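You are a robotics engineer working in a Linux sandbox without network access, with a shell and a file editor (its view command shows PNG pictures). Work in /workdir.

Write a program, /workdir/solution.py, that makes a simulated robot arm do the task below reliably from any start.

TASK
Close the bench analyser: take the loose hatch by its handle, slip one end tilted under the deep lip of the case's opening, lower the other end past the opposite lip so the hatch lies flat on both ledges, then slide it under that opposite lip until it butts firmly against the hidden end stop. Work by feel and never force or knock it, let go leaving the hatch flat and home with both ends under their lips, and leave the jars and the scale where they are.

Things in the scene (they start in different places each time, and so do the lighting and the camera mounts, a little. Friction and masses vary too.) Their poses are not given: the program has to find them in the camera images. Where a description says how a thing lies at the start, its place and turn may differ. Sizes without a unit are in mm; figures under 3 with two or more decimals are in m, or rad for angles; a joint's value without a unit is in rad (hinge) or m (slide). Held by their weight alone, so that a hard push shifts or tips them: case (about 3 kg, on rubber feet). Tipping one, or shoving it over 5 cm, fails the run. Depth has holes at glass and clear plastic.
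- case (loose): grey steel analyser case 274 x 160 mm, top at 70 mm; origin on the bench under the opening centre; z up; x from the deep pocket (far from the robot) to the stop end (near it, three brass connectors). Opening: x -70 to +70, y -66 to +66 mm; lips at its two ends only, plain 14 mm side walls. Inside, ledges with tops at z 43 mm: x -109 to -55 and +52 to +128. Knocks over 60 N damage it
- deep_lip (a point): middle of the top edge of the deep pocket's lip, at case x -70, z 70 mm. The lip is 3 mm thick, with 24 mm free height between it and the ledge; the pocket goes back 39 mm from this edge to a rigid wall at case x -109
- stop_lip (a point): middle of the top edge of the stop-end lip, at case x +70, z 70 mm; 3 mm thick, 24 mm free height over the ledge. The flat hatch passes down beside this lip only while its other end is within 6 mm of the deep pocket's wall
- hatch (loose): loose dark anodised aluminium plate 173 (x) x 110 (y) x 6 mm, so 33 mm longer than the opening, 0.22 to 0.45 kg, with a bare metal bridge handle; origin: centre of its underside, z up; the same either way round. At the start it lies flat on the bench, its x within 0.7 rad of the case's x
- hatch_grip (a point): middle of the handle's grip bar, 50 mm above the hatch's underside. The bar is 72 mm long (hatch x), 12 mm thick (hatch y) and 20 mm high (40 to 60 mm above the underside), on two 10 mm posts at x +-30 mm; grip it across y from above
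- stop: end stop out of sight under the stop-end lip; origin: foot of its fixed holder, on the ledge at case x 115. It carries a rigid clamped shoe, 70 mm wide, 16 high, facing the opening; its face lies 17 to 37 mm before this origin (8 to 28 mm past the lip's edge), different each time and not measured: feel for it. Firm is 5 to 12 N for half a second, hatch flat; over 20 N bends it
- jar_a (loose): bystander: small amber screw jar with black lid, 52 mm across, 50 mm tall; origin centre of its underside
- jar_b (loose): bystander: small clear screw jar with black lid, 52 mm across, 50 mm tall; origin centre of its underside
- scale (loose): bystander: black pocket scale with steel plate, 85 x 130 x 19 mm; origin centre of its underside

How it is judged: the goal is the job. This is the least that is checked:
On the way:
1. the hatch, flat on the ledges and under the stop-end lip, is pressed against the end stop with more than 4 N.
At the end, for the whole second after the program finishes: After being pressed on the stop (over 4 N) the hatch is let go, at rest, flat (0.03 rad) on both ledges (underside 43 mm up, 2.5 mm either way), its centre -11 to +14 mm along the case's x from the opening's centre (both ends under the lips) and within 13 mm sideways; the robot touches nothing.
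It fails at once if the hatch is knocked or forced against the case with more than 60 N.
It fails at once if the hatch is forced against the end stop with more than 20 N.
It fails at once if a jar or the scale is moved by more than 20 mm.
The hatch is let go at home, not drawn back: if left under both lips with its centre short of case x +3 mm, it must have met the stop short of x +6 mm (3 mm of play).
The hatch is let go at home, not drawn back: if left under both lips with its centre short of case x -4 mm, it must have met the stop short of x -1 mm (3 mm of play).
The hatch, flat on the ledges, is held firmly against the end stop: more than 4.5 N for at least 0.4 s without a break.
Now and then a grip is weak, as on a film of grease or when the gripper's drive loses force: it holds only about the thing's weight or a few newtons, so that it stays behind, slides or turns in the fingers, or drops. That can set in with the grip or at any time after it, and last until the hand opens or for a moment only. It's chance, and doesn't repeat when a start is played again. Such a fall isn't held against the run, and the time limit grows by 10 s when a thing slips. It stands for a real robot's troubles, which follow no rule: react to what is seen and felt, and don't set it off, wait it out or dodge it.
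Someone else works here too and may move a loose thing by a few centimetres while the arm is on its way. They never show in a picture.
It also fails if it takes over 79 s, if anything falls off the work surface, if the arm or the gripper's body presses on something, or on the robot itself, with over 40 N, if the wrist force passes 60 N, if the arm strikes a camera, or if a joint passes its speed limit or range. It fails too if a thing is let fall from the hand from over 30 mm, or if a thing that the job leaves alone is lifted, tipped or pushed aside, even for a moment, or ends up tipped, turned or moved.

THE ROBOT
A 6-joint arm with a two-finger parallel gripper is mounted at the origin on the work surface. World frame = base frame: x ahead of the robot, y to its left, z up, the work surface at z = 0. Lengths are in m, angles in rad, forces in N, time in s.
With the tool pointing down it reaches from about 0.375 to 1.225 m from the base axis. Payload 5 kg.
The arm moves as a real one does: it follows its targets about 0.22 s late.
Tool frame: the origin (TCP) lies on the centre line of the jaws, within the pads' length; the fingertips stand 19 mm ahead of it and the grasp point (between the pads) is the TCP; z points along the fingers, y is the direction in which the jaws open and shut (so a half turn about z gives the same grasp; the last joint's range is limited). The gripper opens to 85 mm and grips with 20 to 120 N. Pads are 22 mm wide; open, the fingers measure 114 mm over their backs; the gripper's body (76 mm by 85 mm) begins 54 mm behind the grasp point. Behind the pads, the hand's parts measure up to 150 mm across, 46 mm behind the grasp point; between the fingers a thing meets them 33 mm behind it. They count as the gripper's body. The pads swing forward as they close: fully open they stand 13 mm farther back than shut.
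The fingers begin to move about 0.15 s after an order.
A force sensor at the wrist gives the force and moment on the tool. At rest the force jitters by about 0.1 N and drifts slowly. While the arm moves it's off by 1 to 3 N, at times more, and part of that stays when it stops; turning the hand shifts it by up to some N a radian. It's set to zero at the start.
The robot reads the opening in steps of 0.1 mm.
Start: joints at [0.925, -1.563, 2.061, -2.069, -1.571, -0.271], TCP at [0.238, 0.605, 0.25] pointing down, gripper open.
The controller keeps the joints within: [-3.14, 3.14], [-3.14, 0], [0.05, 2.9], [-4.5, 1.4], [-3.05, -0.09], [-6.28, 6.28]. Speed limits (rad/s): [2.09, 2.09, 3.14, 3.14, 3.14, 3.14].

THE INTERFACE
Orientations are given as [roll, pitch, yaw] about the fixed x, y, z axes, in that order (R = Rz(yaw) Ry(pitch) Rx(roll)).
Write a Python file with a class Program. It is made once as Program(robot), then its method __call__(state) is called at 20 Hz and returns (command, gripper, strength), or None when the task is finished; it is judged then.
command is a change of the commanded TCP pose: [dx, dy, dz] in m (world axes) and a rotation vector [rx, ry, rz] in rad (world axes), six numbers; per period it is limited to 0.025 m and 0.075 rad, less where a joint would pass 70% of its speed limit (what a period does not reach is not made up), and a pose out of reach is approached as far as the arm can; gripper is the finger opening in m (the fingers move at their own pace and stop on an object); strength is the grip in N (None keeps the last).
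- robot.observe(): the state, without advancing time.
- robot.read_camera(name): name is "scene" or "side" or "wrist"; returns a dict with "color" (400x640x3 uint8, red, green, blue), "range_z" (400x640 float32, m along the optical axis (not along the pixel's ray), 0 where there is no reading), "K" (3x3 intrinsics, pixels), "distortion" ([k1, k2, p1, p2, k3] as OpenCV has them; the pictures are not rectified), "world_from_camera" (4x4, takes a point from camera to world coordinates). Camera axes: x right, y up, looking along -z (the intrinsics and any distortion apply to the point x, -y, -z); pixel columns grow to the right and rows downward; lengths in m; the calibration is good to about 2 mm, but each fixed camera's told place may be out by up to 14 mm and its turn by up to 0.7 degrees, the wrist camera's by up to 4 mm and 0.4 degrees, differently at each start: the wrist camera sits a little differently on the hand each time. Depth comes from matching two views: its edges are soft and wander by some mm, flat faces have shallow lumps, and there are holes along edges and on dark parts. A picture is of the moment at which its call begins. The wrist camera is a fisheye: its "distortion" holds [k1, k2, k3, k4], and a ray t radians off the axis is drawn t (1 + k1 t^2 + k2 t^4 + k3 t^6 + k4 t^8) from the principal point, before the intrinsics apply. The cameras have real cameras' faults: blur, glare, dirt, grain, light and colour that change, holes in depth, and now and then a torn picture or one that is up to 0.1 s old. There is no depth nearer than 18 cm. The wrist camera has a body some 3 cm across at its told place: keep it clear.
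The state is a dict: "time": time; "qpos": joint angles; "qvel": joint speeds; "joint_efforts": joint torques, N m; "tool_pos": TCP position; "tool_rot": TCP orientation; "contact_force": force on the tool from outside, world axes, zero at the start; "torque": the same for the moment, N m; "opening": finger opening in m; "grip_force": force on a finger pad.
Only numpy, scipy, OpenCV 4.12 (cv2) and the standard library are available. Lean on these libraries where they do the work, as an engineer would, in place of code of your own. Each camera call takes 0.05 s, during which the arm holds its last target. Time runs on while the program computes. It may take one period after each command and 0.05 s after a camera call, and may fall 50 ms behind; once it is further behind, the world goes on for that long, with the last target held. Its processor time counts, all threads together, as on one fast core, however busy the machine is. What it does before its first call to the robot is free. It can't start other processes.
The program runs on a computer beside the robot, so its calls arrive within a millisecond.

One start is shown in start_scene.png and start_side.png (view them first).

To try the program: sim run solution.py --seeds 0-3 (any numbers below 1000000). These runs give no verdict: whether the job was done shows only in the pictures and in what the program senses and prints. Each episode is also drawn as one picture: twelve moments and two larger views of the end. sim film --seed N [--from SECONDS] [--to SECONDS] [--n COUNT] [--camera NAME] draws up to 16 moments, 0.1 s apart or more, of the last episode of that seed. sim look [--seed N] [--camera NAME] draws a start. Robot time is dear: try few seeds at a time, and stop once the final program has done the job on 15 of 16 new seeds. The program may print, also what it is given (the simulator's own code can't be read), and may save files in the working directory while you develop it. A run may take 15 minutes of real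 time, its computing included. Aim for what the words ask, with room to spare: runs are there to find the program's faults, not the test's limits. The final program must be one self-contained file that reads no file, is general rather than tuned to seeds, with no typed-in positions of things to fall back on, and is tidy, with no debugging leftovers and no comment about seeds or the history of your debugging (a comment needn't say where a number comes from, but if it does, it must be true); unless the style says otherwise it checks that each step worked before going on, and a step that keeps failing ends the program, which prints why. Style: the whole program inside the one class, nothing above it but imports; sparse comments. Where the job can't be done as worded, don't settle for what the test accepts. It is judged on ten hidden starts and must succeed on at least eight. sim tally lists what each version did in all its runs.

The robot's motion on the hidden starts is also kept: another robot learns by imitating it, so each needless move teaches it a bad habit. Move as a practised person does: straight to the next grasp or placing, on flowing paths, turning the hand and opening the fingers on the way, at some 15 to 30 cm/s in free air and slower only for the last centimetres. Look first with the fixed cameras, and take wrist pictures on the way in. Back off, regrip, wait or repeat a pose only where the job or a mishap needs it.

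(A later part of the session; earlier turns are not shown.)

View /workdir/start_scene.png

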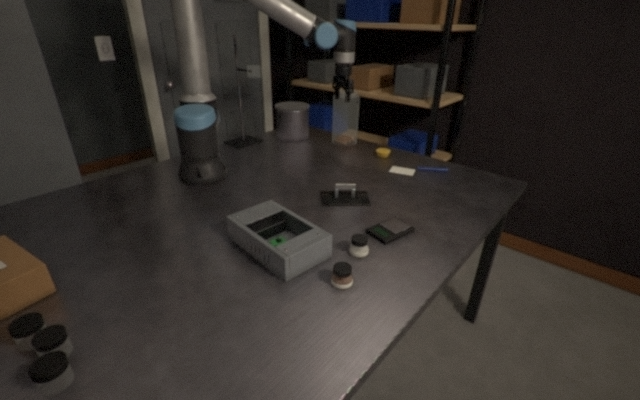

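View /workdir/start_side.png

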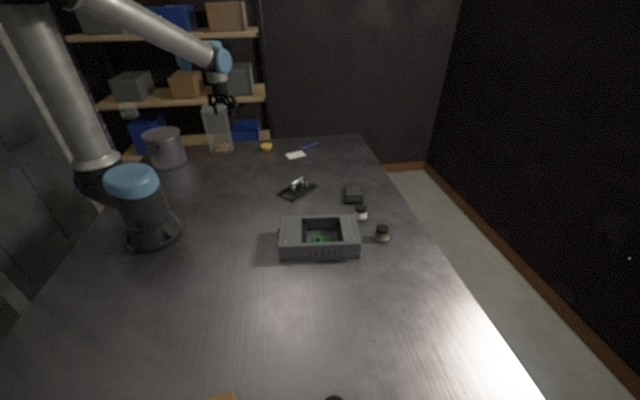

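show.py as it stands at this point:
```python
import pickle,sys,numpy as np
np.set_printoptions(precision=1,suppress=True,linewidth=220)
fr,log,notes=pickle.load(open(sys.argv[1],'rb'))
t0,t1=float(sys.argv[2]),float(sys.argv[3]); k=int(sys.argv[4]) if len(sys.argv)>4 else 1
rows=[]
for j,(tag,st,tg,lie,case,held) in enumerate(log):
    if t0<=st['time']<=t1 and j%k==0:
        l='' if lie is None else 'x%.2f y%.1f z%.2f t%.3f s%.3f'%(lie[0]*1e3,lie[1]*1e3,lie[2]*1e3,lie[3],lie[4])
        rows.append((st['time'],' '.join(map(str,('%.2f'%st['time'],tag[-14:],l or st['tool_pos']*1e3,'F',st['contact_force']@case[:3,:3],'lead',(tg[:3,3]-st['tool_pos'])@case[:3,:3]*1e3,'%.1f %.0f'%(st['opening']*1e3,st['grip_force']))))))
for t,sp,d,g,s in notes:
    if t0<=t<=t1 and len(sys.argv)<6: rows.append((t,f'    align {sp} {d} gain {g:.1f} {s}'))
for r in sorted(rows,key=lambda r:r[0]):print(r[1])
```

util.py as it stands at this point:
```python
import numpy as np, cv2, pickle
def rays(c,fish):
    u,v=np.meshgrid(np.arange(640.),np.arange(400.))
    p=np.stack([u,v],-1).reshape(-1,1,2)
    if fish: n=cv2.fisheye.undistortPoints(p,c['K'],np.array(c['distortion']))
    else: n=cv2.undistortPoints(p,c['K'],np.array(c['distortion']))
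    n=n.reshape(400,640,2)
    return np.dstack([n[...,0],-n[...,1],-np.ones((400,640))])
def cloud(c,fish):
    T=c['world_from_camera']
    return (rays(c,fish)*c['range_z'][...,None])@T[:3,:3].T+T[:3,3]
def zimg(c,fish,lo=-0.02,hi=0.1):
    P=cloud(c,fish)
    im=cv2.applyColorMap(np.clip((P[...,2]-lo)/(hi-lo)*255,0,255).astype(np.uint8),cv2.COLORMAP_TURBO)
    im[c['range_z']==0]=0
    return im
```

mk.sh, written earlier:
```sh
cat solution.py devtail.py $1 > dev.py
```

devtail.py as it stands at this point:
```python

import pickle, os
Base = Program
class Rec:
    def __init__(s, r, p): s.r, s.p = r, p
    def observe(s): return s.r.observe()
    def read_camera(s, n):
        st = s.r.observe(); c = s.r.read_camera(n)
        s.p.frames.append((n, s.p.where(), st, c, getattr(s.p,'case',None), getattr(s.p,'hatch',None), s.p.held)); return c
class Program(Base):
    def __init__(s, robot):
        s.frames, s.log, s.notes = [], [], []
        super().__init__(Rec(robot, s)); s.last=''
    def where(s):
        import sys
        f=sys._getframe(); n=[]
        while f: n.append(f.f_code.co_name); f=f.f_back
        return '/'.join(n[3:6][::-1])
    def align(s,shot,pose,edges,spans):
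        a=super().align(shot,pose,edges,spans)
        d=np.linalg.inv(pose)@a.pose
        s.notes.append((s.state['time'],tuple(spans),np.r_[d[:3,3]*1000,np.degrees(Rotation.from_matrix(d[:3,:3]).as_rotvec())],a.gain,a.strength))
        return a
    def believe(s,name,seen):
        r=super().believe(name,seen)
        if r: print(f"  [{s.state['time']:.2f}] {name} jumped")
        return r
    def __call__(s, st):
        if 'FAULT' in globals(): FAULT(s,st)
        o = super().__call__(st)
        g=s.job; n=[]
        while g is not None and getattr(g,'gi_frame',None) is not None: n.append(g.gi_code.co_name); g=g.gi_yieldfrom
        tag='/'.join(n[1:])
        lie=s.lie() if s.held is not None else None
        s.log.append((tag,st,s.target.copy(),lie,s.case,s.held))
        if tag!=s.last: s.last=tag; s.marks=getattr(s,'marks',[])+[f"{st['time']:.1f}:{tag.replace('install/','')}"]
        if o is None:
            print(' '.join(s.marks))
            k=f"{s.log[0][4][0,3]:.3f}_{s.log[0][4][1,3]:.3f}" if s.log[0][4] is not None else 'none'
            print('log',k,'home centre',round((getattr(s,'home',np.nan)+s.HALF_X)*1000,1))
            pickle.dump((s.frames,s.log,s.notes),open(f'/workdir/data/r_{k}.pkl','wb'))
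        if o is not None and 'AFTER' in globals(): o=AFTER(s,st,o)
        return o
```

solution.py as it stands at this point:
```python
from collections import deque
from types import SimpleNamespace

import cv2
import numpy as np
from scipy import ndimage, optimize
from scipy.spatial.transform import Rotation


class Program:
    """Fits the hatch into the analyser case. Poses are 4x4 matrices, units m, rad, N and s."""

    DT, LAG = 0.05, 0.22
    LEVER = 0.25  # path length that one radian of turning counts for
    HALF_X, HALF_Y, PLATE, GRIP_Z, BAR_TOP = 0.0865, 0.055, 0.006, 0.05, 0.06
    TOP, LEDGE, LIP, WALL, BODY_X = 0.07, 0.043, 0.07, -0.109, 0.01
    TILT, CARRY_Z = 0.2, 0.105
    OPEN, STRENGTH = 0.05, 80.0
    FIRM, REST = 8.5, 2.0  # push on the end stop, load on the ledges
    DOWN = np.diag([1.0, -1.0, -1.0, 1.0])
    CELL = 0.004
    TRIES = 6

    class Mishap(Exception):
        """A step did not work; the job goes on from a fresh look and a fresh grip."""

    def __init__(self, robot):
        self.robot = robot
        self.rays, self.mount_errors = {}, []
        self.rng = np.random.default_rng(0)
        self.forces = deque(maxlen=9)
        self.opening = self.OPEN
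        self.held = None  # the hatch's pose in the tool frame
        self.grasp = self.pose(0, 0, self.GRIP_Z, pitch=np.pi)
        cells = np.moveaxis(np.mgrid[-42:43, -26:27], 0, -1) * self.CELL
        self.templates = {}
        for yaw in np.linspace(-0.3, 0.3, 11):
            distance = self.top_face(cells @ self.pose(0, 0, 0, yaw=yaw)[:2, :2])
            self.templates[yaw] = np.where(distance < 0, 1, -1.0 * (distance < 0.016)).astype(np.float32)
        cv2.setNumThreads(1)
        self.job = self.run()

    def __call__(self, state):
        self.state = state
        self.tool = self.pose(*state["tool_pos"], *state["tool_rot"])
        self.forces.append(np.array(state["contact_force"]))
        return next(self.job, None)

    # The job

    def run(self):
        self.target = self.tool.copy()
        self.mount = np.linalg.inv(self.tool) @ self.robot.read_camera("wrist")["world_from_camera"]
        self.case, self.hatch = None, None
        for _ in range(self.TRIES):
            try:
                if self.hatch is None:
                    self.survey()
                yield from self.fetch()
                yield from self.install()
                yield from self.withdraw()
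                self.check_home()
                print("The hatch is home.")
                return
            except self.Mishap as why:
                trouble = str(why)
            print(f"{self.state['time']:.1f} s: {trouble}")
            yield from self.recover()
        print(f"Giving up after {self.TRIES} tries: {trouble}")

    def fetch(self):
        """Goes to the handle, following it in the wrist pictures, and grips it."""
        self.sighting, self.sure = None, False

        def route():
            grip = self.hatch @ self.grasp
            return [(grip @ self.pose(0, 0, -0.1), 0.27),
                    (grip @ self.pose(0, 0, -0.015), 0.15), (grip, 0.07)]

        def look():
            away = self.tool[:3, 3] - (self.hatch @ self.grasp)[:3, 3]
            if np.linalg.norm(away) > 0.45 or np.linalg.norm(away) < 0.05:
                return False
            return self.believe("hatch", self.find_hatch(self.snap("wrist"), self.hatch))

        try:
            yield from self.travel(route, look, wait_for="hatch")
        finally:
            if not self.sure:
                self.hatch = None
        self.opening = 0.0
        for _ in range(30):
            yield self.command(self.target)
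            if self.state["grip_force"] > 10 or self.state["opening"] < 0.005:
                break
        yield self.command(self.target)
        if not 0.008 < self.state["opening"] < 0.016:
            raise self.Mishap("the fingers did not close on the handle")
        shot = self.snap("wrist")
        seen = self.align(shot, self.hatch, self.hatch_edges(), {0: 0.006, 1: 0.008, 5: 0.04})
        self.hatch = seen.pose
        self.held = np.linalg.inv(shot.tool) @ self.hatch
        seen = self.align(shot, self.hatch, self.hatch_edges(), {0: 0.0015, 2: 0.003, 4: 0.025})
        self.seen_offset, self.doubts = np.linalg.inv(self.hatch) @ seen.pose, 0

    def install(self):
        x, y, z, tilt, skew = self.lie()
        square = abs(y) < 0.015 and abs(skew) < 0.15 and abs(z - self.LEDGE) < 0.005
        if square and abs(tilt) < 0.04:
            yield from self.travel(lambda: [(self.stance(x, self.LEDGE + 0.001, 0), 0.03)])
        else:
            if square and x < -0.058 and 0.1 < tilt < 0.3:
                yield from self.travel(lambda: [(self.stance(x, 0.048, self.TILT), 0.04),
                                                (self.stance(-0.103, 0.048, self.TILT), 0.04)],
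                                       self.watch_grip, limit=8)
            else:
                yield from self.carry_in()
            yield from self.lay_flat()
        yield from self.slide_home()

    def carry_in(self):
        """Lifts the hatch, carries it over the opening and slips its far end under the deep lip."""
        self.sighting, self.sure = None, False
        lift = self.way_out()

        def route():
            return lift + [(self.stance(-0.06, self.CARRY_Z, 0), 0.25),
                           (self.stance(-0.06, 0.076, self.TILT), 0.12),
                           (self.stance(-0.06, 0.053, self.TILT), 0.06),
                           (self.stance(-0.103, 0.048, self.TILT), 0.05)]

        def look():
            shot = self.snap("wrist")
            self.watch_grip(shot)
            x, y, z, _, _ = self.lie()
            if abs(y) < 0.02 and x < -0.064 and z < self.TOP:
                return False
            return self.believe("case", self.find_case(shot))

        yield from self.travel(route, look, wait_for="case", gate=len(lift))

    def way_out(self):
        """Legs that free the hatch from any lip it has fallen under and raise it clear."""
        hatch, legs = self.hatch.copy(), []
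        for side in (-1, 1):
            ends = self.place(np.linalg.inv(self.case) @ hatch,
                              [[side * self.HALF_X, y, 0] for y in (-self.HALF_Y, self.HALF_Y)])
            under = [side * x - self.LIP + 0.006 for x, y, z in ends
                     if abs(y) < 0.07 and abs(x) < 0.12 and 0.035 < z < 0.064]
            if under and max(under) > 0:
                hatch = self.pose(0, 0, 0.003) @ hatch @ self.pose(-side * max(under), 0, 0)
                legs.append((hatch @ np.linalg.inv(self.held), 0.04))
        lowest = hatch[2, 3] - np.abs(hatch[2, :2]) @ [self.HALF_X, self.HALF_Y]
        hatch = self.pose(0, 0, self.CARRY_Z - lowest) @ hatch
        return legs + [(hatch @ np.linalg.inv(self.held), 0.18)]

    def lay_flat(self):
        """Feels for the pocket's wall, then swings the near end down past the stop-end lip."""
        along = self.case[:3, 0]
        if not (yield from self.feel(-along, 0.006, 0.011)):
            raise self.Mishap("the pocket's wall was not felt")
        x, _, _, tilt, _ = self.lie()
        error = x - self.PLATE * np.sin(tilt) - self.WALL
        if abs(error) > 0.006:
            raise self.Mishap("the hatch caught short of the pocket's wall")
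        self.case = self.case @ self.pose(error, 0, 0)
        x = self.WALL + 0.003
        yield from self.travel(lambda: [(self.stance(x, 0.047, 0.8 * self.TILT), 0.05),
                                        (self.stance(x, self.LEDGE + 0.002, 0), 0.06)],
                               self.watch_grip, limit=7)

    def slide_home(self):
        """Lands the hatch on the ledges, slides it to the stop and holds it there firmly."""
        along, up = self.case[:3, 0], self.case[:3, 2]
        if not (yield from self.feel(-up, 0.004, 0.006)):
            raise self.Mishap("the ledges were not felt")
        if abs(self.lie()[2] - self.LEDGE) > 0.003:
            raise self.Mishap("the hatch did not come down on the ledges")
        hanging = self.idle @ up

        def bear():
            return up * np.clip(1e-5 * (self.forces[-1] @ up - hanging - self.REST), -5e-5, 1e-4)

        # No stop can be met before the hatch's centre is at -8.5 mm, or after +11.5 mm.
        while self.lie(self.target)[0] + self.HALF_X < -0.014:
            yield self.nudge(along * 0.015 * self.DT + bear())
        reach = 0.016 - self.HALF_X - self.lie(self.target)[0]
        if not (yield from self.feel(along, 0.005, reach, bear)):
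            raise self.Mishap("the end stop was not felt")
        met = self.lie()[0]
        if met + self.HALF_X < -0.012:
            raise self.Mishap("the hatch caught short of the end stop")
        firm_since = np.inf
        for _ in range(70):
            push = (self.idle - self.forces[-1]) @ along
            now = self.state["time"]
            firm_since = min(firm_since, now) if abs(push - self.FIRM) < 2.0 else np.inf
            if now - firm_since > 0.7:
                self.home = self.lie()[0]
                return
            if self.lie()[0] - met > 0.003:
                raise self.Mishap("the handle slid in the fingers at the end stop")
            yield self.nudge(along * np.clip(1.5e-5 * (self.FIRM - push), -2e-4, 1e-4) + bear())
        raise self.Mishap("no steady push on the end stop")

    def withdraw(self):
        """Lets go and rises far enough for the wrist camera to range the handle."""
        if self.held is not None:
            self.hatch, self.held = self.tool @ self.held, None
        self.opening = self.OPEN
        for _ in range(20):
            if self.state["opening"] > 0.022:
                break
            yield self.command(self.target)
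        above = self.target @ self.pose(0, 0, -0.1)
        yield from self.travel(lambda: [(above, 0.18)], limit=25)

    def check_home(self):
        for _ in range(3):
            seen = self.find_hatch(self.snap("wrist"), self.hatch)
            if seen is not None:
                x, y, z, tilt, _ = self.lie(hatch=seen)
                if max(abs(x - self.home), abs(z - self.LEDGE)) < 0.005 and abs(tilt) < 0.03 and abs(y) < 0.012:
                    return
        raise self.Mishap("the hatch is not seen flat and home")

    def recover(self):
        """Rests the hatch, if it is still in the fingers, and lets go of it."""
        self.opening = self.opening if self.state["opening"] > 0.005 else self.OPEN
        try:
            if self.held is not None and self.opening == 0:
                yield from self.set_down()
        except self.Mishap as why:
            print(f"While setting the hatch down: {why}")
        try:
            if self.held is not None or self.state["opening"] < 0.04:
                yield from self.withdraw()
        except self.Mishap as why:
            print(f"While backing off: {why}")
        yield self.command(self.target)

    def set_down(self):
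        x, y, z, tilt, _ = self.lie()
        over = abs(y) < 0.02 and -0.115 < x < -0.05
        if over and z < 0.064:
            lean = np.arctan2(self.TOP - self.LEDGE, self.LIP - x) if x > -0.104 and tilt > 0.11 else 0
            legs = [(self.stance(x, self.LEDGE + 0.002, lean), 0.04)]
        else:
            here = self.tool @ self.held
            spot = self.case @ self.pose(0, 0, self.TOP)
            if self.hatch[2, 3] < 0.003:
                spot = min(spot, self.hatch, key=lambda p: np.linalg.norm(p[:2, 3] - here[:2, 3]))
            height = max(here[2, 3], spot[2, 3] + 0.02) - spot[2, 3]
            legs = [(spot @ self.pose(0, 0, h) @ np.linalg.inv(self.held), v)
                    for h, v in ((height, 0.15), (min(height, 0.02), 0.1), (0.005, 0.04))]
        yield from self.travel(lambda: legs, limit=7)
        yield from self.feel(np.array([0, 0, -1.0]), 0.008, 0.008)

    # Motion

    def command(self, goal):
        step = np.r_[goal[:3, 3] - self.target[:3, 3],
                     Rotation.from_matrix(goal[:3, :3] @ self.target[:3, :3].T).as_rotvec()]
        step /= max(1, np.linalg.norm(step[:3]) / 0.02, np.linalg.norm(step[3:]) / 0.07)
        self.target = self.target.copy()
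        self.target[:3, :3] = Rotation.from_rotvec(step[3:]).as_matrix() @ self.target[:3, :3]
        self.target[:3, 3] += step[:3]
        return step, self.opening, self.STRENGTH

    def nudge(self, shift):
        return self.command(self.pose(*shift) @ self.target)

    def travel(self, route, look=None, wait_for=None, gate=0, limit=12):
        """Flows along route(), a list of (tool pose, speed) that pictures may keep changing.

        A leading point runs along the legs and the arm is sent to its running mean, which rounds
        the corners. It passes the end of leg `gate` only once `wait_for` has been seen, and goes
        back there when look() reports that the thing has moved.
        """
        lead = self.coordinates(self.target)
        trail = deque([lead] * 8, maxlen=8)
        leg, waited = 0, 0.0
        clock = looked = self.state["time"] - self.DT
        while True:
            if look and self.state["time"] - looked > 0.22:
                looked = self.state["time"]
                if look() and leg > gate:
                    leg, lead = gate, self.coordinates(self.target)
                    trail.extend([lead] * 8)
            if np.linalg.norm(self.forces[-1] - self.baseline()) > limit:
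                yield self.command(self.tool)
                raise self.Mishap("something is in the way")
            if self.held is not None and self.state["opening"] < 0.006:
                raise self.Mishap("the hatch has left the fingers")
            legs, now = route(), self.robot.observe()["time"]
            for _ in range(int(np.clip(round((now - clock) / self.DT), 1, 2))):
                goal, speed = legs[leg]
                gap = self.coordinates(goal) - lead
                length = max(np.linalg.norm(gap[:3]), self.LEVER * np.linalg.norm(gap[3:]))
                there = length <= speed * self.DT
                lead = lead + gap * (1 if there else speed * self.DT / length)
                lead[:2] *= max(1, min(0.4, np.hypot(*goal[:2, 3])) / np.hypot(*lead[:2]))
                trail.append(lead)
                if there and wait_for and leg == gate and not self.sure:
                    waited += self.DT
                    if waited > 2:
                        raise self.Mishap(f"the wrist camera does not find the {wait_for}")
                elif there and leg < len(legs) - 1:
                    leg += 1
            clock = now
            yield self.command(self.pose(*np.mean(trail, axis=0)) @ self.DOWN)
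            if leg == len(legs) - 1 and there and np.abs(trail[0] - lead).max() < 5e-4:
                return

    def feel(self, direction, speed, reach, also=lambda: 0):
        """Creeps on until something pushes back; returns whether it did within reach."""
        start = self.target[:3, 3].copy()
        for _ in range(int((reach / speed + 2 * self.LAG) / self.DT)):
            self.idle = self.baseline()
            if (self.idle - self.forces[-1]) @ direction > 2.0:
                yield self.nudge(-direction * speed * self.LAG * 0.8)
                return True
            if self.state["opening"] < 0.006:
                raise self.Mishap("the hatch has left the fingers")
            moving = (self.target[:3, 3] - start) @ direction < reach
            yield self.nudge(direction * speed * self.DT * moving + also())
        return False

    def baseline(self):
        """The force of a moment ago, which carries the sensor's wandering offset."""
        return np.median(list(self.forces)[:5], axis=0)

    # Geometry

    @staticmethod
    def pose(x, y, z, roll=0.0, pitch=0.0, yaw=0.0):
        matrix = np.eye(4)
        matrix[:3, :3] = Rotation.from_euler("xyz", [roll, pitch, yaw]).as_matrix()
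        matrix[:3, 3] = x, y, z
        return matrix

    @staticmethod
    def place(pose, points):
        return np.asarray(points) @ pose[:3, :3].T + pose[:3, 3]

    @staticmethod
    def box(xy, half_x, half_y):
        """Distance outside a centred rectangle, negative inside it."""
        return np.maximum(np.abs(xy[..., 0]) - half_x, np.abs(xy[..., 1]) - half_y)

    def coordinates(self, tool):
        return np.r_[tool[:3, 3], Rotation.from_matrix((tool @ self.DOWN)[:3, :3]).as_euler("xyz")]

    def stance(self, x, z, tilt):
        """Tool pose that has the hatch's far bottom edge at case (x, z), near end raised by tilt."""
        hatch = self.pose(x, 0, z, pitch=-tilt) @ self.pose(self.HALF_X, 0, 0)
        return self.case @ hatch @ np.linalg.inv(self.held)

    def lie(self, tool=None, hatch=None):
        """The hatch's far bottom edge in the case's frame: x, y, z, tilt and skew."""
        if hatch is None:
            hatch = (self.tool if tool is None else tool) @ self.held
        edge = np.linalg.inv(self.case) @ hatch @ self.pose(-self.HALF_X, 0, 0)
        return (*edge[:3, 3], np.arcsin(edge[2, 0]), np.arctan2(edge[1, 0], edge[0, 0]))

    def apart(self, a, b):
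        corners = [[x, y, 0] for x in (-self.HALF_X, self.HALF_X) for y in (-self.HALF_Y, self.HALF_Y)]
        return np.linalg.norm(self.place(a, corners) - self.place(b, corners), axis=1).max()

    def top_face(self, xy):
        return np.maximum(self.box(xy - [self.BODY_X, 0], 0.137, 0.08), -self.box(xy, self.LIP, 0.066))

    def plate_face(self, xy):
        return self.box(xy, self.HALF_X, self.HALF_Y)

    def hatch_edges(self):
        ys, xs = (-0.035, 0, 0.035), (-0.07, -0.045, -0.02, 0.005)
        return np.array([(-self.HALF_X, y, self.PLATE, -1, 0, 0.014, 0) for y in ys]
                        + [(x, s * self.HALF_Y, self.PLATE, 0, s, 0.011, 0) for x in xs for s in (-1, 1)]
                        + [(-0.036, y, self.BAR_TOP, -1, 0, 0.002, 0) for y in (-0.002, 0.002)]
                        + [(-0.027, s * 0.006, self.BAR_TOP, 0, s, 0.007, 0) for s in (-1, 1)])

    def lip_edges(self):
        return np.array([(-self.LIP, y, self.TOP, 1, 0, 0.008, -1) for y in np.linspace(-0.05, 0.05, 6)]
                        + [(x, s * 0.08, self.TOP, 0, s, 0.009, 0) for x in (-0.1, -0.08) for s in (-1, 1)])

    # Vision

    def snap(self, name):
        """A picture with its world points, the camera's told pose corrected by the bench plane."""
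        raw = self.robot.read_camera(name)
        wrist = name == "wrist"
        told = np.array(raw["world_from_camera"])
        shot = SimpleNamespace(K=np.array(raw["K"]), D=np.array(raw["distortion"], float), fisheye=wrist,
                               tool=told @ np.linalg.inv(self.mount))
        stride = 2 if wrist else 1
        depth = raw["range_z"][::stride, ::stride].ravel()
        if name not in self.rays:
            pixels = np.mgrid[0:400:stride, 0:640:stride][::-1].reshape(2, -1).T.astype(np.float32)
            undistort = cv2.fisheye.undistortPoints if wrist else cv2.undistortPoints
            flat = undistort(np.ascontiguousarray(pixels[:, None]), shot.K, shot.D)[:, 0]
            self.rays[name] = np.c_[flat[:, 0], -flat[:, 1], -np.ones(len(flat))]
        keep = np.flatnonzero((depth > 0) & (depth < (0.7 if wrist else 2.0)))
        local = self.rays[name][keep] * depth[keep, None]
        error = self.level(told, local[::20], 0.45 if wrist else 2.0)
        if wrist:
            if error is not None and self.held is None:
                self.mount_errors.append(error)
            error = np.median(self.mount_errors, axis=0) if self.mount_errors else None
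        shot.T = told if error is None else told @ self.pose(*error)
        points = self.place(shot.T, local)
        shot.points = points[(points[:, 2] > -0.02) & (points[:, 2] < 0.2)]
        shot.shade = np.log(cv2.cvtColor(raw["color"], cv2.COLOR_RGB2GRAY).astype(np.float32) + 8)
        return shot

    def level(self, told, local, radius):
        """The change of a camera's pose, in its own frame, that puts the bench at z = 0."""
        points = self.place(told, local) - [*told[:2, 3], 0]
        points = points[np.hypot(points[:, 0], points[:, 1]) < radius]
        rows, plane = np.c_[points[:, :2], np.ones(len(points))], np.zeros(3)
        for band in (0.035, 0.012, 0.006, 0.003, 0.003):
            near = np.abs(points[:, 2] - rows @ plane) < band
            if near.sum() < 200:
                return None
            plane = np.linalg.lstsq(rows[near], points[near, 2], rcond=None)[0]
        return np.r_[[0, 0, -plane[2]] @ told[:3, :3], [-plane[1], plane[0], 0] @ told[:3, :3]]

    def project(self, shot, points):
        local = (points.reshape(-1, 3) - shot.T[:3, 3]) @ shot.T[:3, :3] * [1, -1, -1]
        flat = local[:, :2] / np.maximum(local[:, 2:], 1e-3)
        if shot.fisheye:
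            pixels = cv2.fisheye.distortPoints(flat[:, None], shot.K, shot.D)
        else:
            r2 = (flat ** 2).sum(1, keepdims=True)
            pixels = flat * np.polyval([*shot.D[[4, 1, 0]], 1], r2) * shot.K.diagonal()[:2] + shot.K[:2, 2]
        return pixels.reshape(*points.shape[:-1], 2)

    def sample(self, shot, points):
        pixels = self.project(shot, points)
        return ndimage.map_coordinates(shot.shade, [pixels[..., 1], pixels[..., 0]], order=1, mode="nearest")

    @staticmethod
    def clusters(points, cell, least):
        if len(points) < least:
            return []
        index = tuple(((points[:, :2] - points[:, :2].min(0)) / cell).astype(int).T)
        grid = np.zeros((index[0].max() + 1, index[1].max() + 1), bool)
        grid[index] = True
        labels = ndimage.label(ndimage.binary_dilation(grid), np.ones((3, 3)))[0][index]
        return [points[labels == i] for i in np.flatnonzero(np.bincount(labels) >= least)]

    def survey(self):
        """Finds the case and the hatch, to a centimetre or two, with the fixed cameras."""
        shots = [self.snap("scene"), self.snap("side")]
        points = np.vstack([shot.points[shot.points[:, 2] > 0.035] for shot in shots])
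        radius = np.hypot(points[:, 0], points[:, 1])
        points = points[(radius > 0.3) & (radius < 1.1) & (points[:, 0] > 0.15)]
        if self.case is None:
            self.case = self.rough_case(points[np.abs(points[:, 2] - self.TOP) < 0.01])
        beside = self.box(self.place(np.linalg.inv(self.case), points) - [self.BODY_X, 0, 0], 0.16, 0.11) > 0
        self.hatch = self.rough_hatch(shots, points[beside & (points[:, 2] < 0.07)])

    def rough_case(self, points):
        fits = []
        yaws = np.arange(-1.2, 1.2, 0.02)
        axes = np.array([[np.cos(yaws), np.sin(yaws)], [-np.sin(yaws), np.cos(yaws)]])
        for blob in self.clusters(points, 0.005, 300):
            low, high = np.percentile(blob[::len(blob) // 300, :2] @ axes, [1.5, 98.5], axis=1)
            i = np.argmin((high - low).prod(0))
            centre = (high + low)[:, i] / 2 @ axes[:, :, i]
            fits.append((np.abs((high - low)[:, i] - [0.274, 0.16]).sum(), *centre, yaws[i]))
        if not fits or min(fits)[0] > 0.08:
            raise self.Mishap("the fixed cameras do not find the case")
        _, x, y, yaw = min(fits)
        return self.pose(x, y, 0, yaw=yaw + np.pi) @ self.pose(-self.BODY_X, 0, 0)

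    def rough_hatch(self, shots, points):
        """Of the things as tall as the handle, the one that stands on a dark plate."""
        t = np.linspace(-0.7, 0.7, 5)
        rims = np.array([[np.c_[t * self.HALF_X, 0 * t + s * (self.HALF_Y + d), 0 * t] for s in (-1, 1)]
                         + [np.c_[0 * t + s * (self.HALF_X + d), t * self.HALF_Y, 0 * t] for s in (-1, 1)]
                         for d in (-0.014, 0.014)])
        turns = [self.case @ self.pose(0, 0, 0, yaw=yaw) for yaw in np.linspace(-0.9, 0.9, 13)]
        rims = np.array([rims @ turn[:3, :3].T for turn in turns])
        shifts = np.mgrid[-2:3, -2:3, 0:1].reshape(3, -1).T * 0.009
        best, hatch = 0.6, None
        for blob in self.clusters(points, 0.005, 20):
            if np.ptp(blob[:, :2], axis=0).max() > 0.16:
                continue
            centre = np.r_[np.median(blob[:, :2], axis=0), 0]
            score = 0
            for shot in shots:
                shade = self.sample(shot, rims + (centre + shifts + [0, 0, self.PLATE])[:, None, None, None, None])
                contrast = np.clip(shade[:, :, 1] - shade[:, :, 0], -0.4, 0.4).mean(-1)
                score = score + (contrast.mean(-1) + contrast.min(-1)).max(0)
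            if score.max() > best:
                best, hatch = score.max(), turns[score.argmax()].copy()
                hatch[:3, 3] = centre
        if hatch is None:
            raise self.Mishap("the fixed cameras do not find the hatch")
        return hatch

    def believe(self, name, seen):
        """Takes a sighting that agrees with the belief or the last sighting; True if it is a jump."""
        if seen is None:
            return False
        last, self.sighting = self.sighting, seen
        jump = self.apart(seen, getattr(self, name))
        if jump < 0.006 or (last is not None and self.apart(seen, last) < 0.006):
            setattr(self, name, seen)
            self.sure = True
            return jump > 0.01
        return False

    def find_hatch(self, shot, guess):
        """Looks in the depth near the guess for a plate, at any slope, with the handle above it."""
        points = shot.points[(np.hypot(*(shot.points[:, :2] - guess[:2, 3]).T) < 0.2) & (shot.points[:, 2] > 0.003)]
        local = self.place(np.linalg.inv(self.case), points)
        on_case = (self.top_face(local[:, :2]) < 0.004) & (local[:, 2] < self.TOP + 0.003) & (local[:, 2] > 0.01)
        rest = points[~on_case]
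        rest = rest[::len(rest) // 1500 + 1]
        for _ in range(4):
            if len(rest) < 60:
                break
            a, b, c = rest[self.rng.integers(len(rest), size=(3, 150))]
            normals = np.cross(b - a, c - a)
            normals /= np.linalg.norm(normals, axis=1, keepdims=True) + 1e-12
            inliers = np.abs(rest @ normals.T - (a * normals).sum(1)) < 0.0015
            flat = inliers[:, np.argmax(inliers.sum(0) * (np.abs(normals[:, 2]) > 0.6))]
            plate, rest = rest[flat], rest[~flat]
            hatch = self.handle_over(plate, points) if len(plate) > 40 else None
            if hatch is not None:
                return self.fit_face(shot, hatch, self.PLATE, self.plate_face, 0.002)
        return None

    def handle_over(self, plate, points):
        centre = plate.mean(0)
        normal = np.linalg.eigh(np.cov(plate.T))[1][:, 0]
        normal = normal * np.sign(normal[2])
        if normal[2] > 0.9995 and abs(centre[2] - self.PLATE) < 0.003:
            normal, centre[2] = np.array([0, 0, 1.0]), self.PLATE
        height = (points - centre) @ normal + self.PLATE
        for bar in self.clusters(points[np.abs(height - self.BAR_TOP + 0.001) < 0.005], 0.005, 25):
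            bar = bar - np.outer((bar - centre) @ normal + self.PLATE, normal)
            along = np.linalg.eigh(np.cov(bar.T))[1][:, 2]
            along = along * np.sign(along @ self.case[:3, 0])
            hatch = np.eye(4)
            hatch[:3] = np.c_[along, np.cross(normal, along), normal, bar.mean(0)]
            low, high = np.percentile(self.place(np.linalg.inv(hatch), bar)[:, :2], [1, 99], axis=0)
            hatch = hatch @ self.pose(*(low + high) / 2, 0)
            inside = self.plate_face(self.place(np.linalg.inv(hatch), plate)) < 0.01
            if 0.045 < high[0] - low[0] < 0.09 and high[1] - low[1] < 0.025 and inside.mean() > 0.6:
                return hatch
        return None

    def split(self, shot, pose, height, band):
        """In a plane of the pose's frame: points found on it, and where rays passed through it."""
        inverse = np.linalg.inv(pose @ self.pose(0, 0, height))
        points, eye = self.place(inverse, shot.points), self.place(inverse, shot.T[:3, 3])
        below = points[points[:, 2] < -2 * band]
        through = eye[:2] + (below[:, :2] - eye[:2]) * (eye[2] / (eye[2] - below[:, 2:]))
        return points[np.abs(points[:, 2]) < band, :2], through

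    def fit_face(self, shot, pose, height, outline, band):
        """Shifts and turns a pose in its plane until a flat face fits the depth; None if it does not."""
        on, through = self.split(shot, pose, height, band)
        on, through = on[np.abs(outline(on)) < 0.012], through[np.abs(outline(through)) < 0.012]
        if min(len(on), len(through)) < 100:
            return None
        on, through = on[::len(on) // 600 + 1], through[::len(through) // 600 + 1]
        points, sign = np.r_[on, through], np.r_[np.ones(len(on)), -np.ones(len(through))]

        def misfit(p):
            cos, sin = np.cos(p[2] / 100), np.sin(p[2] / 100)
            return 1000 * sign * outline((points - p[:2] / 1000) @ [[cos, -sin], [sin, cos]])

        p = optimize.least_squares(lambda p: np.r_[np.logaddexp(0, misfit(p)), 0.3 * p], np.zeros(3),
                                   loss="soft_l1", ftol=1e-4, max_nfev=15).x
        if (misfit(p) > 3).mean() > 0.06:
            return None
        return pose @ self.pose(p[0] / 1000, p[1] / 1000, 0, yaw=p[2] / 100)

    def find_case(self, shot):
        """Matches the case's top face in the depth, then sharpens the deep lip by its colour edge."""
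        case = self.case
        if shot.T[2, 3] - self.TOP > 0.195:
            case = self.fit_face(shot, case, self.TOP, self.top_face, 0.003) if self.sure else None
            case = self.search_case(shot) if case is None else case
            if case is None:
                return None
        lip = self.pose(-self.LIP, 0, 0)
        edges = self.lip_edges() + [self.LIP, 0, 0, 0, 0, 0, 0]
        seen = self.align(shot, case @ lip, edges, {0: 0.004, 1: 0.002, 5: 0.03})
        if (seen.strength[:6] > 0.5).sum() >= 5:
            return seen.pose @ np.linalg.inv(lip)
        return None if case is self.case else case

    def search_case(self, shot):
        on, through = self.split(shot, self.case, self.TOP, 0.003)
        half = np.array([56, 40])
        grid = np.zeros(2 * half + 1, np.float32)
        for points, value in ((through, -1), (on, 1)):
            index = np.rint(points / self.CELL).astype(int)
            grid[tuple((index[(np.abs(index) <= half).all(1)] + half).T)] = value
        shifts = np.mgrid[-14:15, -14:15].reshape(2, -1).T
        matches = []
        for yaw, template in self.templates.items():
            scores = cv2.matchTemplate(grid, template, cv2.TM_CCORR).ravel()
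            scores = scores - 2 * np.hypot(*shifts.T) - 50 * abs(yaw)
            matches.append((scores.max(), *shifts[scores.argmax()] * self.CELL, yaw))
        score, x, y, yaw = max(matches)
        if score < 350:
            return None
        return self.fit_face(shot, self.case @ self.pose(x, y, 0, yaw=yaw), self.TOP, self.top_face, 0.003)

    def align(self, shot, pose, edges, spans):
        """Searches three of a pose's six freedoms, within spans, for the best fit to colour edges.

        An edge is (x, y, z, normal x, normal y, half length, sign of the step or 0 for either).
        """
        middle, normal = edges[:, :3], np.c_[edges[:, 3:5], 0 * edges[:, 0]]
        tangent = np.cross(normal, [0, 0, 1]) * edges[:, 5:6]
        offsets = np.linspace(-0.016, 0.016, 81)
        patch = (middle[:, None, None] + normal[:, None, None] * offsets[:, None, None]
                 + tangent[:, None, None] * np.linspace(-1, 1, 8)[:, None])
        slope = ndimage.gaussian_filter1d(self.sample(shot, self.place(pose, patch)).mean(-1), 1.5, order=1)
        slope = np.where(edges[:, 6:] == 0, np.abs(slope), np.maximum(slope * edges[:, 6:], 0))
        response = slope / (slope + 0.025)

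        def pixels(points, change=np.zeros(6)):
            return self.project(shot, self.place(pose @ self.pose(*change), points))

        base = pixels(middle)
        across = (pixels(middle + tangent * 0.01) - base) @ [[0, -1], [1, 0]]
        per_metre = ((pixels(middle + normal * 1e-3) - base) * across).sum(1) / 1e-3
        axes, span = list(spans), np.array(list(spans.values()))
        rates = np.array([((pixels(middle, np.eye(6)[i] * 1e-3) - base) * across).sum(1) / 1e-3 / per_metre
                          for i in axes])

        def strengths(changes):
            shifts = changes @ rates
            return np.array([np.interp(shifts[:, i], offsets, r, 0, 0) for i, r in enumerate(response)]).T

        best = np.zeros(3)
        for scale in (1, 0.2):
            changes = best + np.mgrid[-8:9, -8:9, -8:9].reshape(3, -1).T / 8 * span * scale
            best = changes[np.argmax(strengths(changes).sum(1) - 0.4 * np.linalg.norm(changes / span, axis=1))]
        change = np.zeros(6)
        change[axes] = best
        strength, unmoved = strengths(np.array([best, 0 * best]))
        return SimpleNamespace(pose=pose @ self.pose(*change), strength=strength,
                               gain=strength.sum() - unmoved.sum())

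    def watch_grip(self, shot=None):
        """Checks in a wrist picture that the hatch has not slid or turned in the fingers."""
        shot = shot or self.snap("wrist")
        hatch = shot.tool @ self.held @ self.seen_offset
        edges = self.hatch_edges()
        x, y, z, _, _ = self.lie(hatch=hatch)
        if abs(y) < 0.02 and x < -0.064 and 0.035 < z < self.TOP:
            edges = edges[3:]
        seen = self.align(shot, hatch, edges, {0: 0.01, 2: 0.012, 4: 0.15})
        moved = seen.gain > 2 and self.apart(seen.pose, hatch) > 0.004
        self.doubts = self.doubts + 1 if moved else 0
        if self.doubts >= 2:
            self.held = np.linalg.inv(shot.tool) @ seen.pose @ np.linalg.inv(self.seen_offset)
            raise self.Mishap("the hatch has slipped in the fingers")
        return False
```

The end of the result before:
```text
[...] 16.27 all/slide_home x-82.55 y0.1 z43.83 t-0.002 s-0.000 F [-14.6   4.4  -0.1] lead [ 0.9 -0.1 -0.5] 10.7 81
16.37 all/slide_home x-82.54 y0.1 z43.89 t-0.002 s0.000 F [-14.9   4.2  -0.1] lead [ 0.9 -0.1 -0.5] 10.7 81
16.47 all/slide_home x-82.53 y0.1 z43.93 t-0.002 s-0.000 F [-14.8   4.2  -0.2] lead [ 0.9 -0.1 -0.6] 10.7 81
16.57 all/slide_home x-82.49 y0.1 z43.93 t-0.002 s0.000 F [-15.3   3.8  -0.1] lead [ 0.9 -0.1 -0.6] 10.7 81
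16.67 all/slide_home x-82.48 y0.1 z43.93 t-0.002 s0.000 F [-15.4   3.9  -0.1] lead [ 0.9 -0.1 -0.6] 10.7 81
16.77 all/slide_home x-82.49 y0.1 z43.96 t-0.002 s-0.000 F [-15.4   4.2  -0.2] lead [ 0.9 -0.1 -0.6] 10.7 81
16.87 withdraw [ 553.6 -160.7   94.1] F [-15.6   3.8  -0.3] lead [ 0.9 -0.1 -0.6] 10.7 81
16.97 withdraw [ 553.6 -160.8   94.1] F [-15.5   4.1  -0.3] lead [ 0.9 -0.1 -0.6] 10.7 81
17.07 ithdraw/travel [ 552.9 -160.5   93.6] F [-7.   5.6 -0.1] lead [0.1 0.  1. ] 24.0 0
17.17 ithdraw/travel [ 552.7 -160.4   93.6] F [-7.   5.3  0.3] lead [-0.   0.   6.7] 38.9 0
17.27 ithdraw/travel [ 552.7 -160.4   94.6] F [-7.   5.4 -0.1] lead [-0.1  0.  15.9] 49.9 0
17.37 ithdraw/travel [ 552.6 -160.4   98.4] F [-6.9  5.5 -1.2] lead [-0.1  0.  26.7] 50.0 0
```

```bash
cd /workdir; rm data/r_0.565*; python3 - <<'E'
s=open('solution.py').read()
def rep(a,b):
    global s
    assert s.count(a)==1,(a,s.count(a)); s=s.replace(a,b)
rep('''        self.opening = 0.0
        for _ in range(30):''','''        self.opening, self.unloaded = 0.0, self.forces[-1]
        for _ in range(30):''')
rep('''        self.forces = deque(maxlen=9)
''','''        self.forces, self.unloaded = deque(maxlen=9), np.zeros(3)
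''')
rep('''            if np.linalg.norm(self.forces[-1] - self.baseline()) > limit:
''','''            if np.linalg.norm(self.forces[-1] - [self.baseline(), self.unloaded], axis=1).min() > limit:
''')
rep('''        def bear():
            return up * np.clip(1e-5 * (self.forces[-1] @ up - hanging - self.REST), -5e-5, 1e-4)
''','''        def bear(load=self.REST):
            return up * np.clip(1e-5 * (self.forces[-1] @ up - hanging - load), -5e-5, 1e-4)
''')
rep('''            yield self.nudge(along * np.clip(1.5e-5 * (self.FIRM - push), -2e-4, 1e-4) + bear())
''','''            # The push acts below the grip, so more load is needed to keep the far end down.
            yield self.nudge(along * np.clip(1.5e-5 * (self.FIRM - push), -2e-4, 1e-4) + bear(self.REST + 0.35 * push))
''')
open('solution.py','w').write(s)
s=open('devtail.py').read()
rep("n, s.p.where(), st, c,","n, s.p.where(), st, c,")
rep("pickle.dump((s.frames,s.log,s.notes),open(f'/workdir/data/r_{k}.pkl','wb'))","""pickle.dump((None,s.log,s.notes),open(f'/workdir/data/r_{k}.pkl','wb'))
            for i in range(0,len(s.frames),30): pickle.dump(s.frames[i:i+30],open(f'/workdir/data/f_{k}_{i//30:02d}.pkl','wb'))""")
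open('devtail.py','w').write(s)
E
df -h /workdir | tail -1; sh mk.sh; sim run dev.py --seeds 1-3
```

```text
/dev/vda        252G  2.0G   80G   3% /
seed 1: ran (25.15 s, 0.1 s of it while the program computed)
  peaks (forces smoothed over 0.04 s; joint_speed as a share of its limit): {'wrist_N': 8.75, 'joint_speed': 0.27}
  printed:
      [2.55] hatch jumped
    5.5 s: the hatch has left the fingers
      [7.35] hatch jumped
      [10.65] case jumped
    The hatch is home.
    0.0:fetch/travel 4.5:fetch 5.0:carry_in/travel 5.5:recover/withdraw 5.9:recover/withdraw/travel 6.8:recover 6.9:fetch/travel 8.7:fetch 9.2:carry_in/travel 13.3:lay_flat/feel 14.4:lay_flat/travel 15.7:slide_home/feel 16.3:slide_home 16.7:slide_home/feel 21.0:slide_home 22.6:withdraw 22.9:withdraw/travel 23.8:
    log 0.565_0.210 home centre 7.0
seed 2: ran (21.1 s, 0.15 s of it while the program computed)
  peaks (forces smoothed over 0.04 s; joint_speed as a share of its limit): {'wrist_N': 9.38, 'joint_speed': 0.27}; upsets: ['hatch was moved 19 mm at 1.6 s']
  printed:
      [0.51] hatch jumped
      [2.01] hatch jumped
    The hatch is home.
    0.0:fetch/travel 3.4:fetch 3.9:carry_in/travel 9.0:lay_flat/feel 10.0:lay_flat/travel 11.3:slide_home/feel 12.0:slide_home 12.4:slide_home/feel 17.1:slide_home 18.5:withdraw 18.7:withdraw/travel 19.7:
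    log 0.537_-0.291 home centre 8.7
seed 3: ran (21.89 s, 0.19 s of it while the program computed)
  peaks (forces smoothed over 0.04 s; joint_speed as a share of its limit): {'wrist_N': 8.79, 'joint_speed': 0.38}; upsets: ['hatch was moved 25 mm at 2.5 s']
  printed:
      [3.76] hatch jumped
    The hatch is home.
    0.0:fetch/travel 5.1:fetch 5.6:carry_in/travel 9.9:lay_flat/feel 11.1:lay_flat/travel 12.4:slide_home/feel 13.1:slide_home 13.5:slide_home/feel 17.7:slide_home 19.2:withdraw 19.5:withdraw/travel 20.4:
    log 0.523_0.277 home centre 6.4
seed 1 drawn, picture: /workdir/pics/film_13_1.png
seed 2 drawn, picture: /workdir/pics/film_13_2.png
seed 3 drawn, picture: /workdir/pics/film_13_3.png
3 run
```

```bash
cd /workdir; python3 show.py data/r_0.565_0.210.pkl 4.3 6.0 1; cat > fr.py <<'E'
import pickle,glob,sys,cv2,numpy as np
def frames(k): return [f for n in sorted(glob.glob(f'data/f_{k}_*.pkl')) for f in pickle.load(open(n,'rb'))]
if __name__=='__main__':
    from util import zimg
    F=[f for f in frames(sys.argv[1]) if f[0]=='wrist' and float(sys.argv[2])<=f[2]['time']<=float(sys.argv[3])]
    n=int(sys.argv[4]); F=[F[i] for i in sorted(set(np.linspace(0,len(F)-1,n).astype(int)))]
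    ims=[]
    for f in F:
        ims.append(cv2.putText(f[3]['color'][...,::-1].copy(),'%.2f'%f[2]['time'],(5,20),0,0.7,(0,255,0),2))
        if len(sys.argv)>5: ims.append(zimg(f[3],True,-0.01,0.11))
    w=2 if len(sys.argv)>5 else 3
    while len(ims)%w: ims.append(ims[0]*0)
    cv2.imwrite('pics/a.png',np.vstack([np.hstack(ims[i:i+w]) for i in range(0,len(ims),w)]))
E
python3 fr.py 0.565_0.210 4.2 7.2 6
```

View /workdir/pics/a.png

```text
4.30 fetch/travel [ 614.1 -117.1   63.4] F [ 3.  -0.2 -0.5] lead [ -0.1  -0.  -12.7] 50.0 0
4.35 fetch/travel [ 614.1 -117.    60. ] F [3.4 0.  0.4] lead [-0.1  0.  -9.8] 50.0 0
4.40 fetch/travel [ 614.1 -117.    57.2] F [ 3.9 -0.6  0.6] lead [-0.1  0.  -7.2] 50.0 0
4.45 fetch [ 614.1 -117.    55. ] F [ 4.  -0.2  0.2] lead [-0.  0. -5.] 50.0 0
4.50 fetch [ 614.1 -117.    53.3] F [ 3.6 -0.6  0.4] lead [-0.1  0.  -3.3] 50.0 0
4.55 fetch [ 614.1 -117.    52.1] F [ 3.1 -0.1  0.2] lead [-0.1  0.  -2.1] 50.0 0
4.60 fetch [ 614.1 -117.    51.3] F [3.3 0.  0.1] lead [-0.1  0.  -1.3] 50.0 0
4.65 fetch [ 614.1 -117.    50.8] F [3.5 0.3 0.1] lead [-0.   0.  -0.8] 44.1 0
4.70 fetch [ 614.1 -117.    50.5] F [ 3.8  0.  -0.2] lead [-0.   0.  -0.5] 36.7 0
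4.75 fetch [ 614.1 -117.    50.3] F [ 3.6 -0.5  0.1] lead [-0.   0.  -0.3] 29.2 0
4.80 fetch [ 614.1 -117.    50.2] F [ 3.5 -0.4  0.1] lead [-0.   0.  -0.2] 21.7 0
4.85 fetch [ 614.2 -117.1   50.1] F [4.  1.8 0.7] lead [-0.  -0.  -0.1] 14.2 0
4.90 fetch [ 614.4 -117.2   50.4] F [ 4.1 -1.3  9.4] lead [ 0.2 -0.2 -0.4] 10.7 82
4.95 arry_in/travel x-49.95 y321.0 z-0.02 t-0.000 s0.063 F [ 4.4 -0.8  5.6] lead [ 0.2 -0.2  3. ] 10.7 81
    align (0, 1, 5) [ 0.2 -2.2  0.   0.   0.   0.4] gain 4.1 [0.9 0.9 0.9 0.5 0.7 0.5 0.6 0.7 0.7 0.7 0.7 0.8 0.8 0.7 0.9]
    align (0, 2, 4) [-0.2  0.  -1.6 -0.   0.5 -0. ] gain 0.5 [0.9 0.9 0.9 0.6 0.8 0.6 0.7 0.8 0.7 0.8 0.7 0.8 0.8 0.8 0.9]
5.05 arry_in/travel x-49.93 y321.0 z-0.04 t-0.000 s0.063 F [ 4.8 -1.1  6.2] lead [ 0.2 -0.2  6.4] 10.7 81
5.10 arry_in/travel x-49.90 y320.9 z0.00 t0.000 s0.064 F [ 2.9  0.1 -1.5] lead [ 0.2 -0.1 10.9] 10.7 81
5.15 arry_in/travel x-49.55 y320.7 z0.32 t0.001 s0.063 F [ 3.6 -0.2 -2.2] lead [-0.2  0.1 22.9] 11.6 24
    align (0, 2, 4) [ 0.  -0.  -0.9 -0.   0.6  0. ] gain 0.2 [0.9 0.9 0.9 0.6 0.8 0.7 0.7 0.8 0.8 0.8 0.8 0.8 0.9 0.8 0.8]
    align (0, 1, 5) [-0.6 -0.2  0.   0.   0.  -0.4] gain 0.6 [0.  0.8 0.6 0.1 0.  0.1 0.  0.  0.  0. ]
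5.25 arry_in/travel x-49.53 y320.6 z4.03 t0.001 s0.063 F [ 3.8 -1.4 -2. ] lead [-0.2  0.2 27.1] 11.9 9
5.30 arry_in/travel x-49.58 y320.7 z6.56 t0.001 s0.063 F [ 4.   0.7 -1.7] lead [-0.2  0.1 33.5] 11.9 9
5.35 arry_in/travel x-49.50 y320.6 z10.52 t0.001 s0.063 F [ 4.4  1.1 -1.6] lead [-0.3  0.2 38.5] 11.9 8
5.40 arry_in/travel x-49.53 y320.7 z16.11 t0.001 s0.063 F [ 4.5 -0.3 -2.3] lead [-0.3  0.2 50.9] 11.9 6
    align (0, 2, 4) [ -0.   -0.  -14.1   0.   -2.6   0. ] gain 6.9 [0.8 0.8 0.8 0.4 0.8 0.4 0.8 0.8 0.7 0.7 0.7 0.7 0.4 0.8 0.9]
    align (0, 1, 5) [0. 0. 0. 0. 0. 0.] gain 0.0 [0.  0.5 0.  0.1 0.  0.1 0.  0.  0.  0. ]
5.50 arry_in/travel x-49.78 y320.8 z30.28 t0.001 s0.064 F [ 4.2 -0.7  0.4] lead [-0.   0.  45.5] 9.5 0
5.55 cover/withdraw [ 614.5 -117.2   87.6] F [ 2.7  0.5 -0.2] lead [ 0.1 -0.1 38.6] 1.6 0
5.60 cover/withdraw [ 614.3 -117.2   95.4] F [ 3.4 -1.3 -1.6] lead [ 0.  -0.1 30.8] 0.0 0
5.65 cover/withdraw [ 614.5 -117.2  104.2] F [ 2.5 -0.1 -0.4] lead [ 0.2 -0.2 22. ] 0.0 0
5.70 cover/withdraw [ 614.8 -117.3  111.8] F [ 4.2 -0.   0.3] lead [ 0.4 -0.3 14.4] 0.0 0
5.75 cover/withdraw [ 614.8 -117.3  117.1] F [ 3.2 -1.9  0.6] lead [ 0.4 -0.3  9.1] 5.9 0
5.80 cover/withdraw [ 614.8 -117.3  120.6] F [ 3.5 -0.3  0.5] lead [ 0.4 -0.3  5.6] 13.3 0
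5.85 cover/withdraw [ 614.6 -117.3  122.8] F [ 3.8 -0.4  0.3] lead [ 0.3 -0.2  3.4] 20.8 0
5.90 ithdraw/travel [ 614.6 -117.2  124.1] F [ 4.  -0.7  0.2] lead [ 0.2 -0.2  3.2] 28.3 0
5.95 ithdraw/travel [ 614.5 -117.2  124.9] F [ 4.2 -0.6 -0.2] lead [ 0.1 -0.1  4.6] 35.8 0
6.00 ithdraw/travel [ 614.4 -117.1  125.4] F [ 4.5 -0.   0.2] lead [ 0.1 -0.1  7.5] 43.3 0
```

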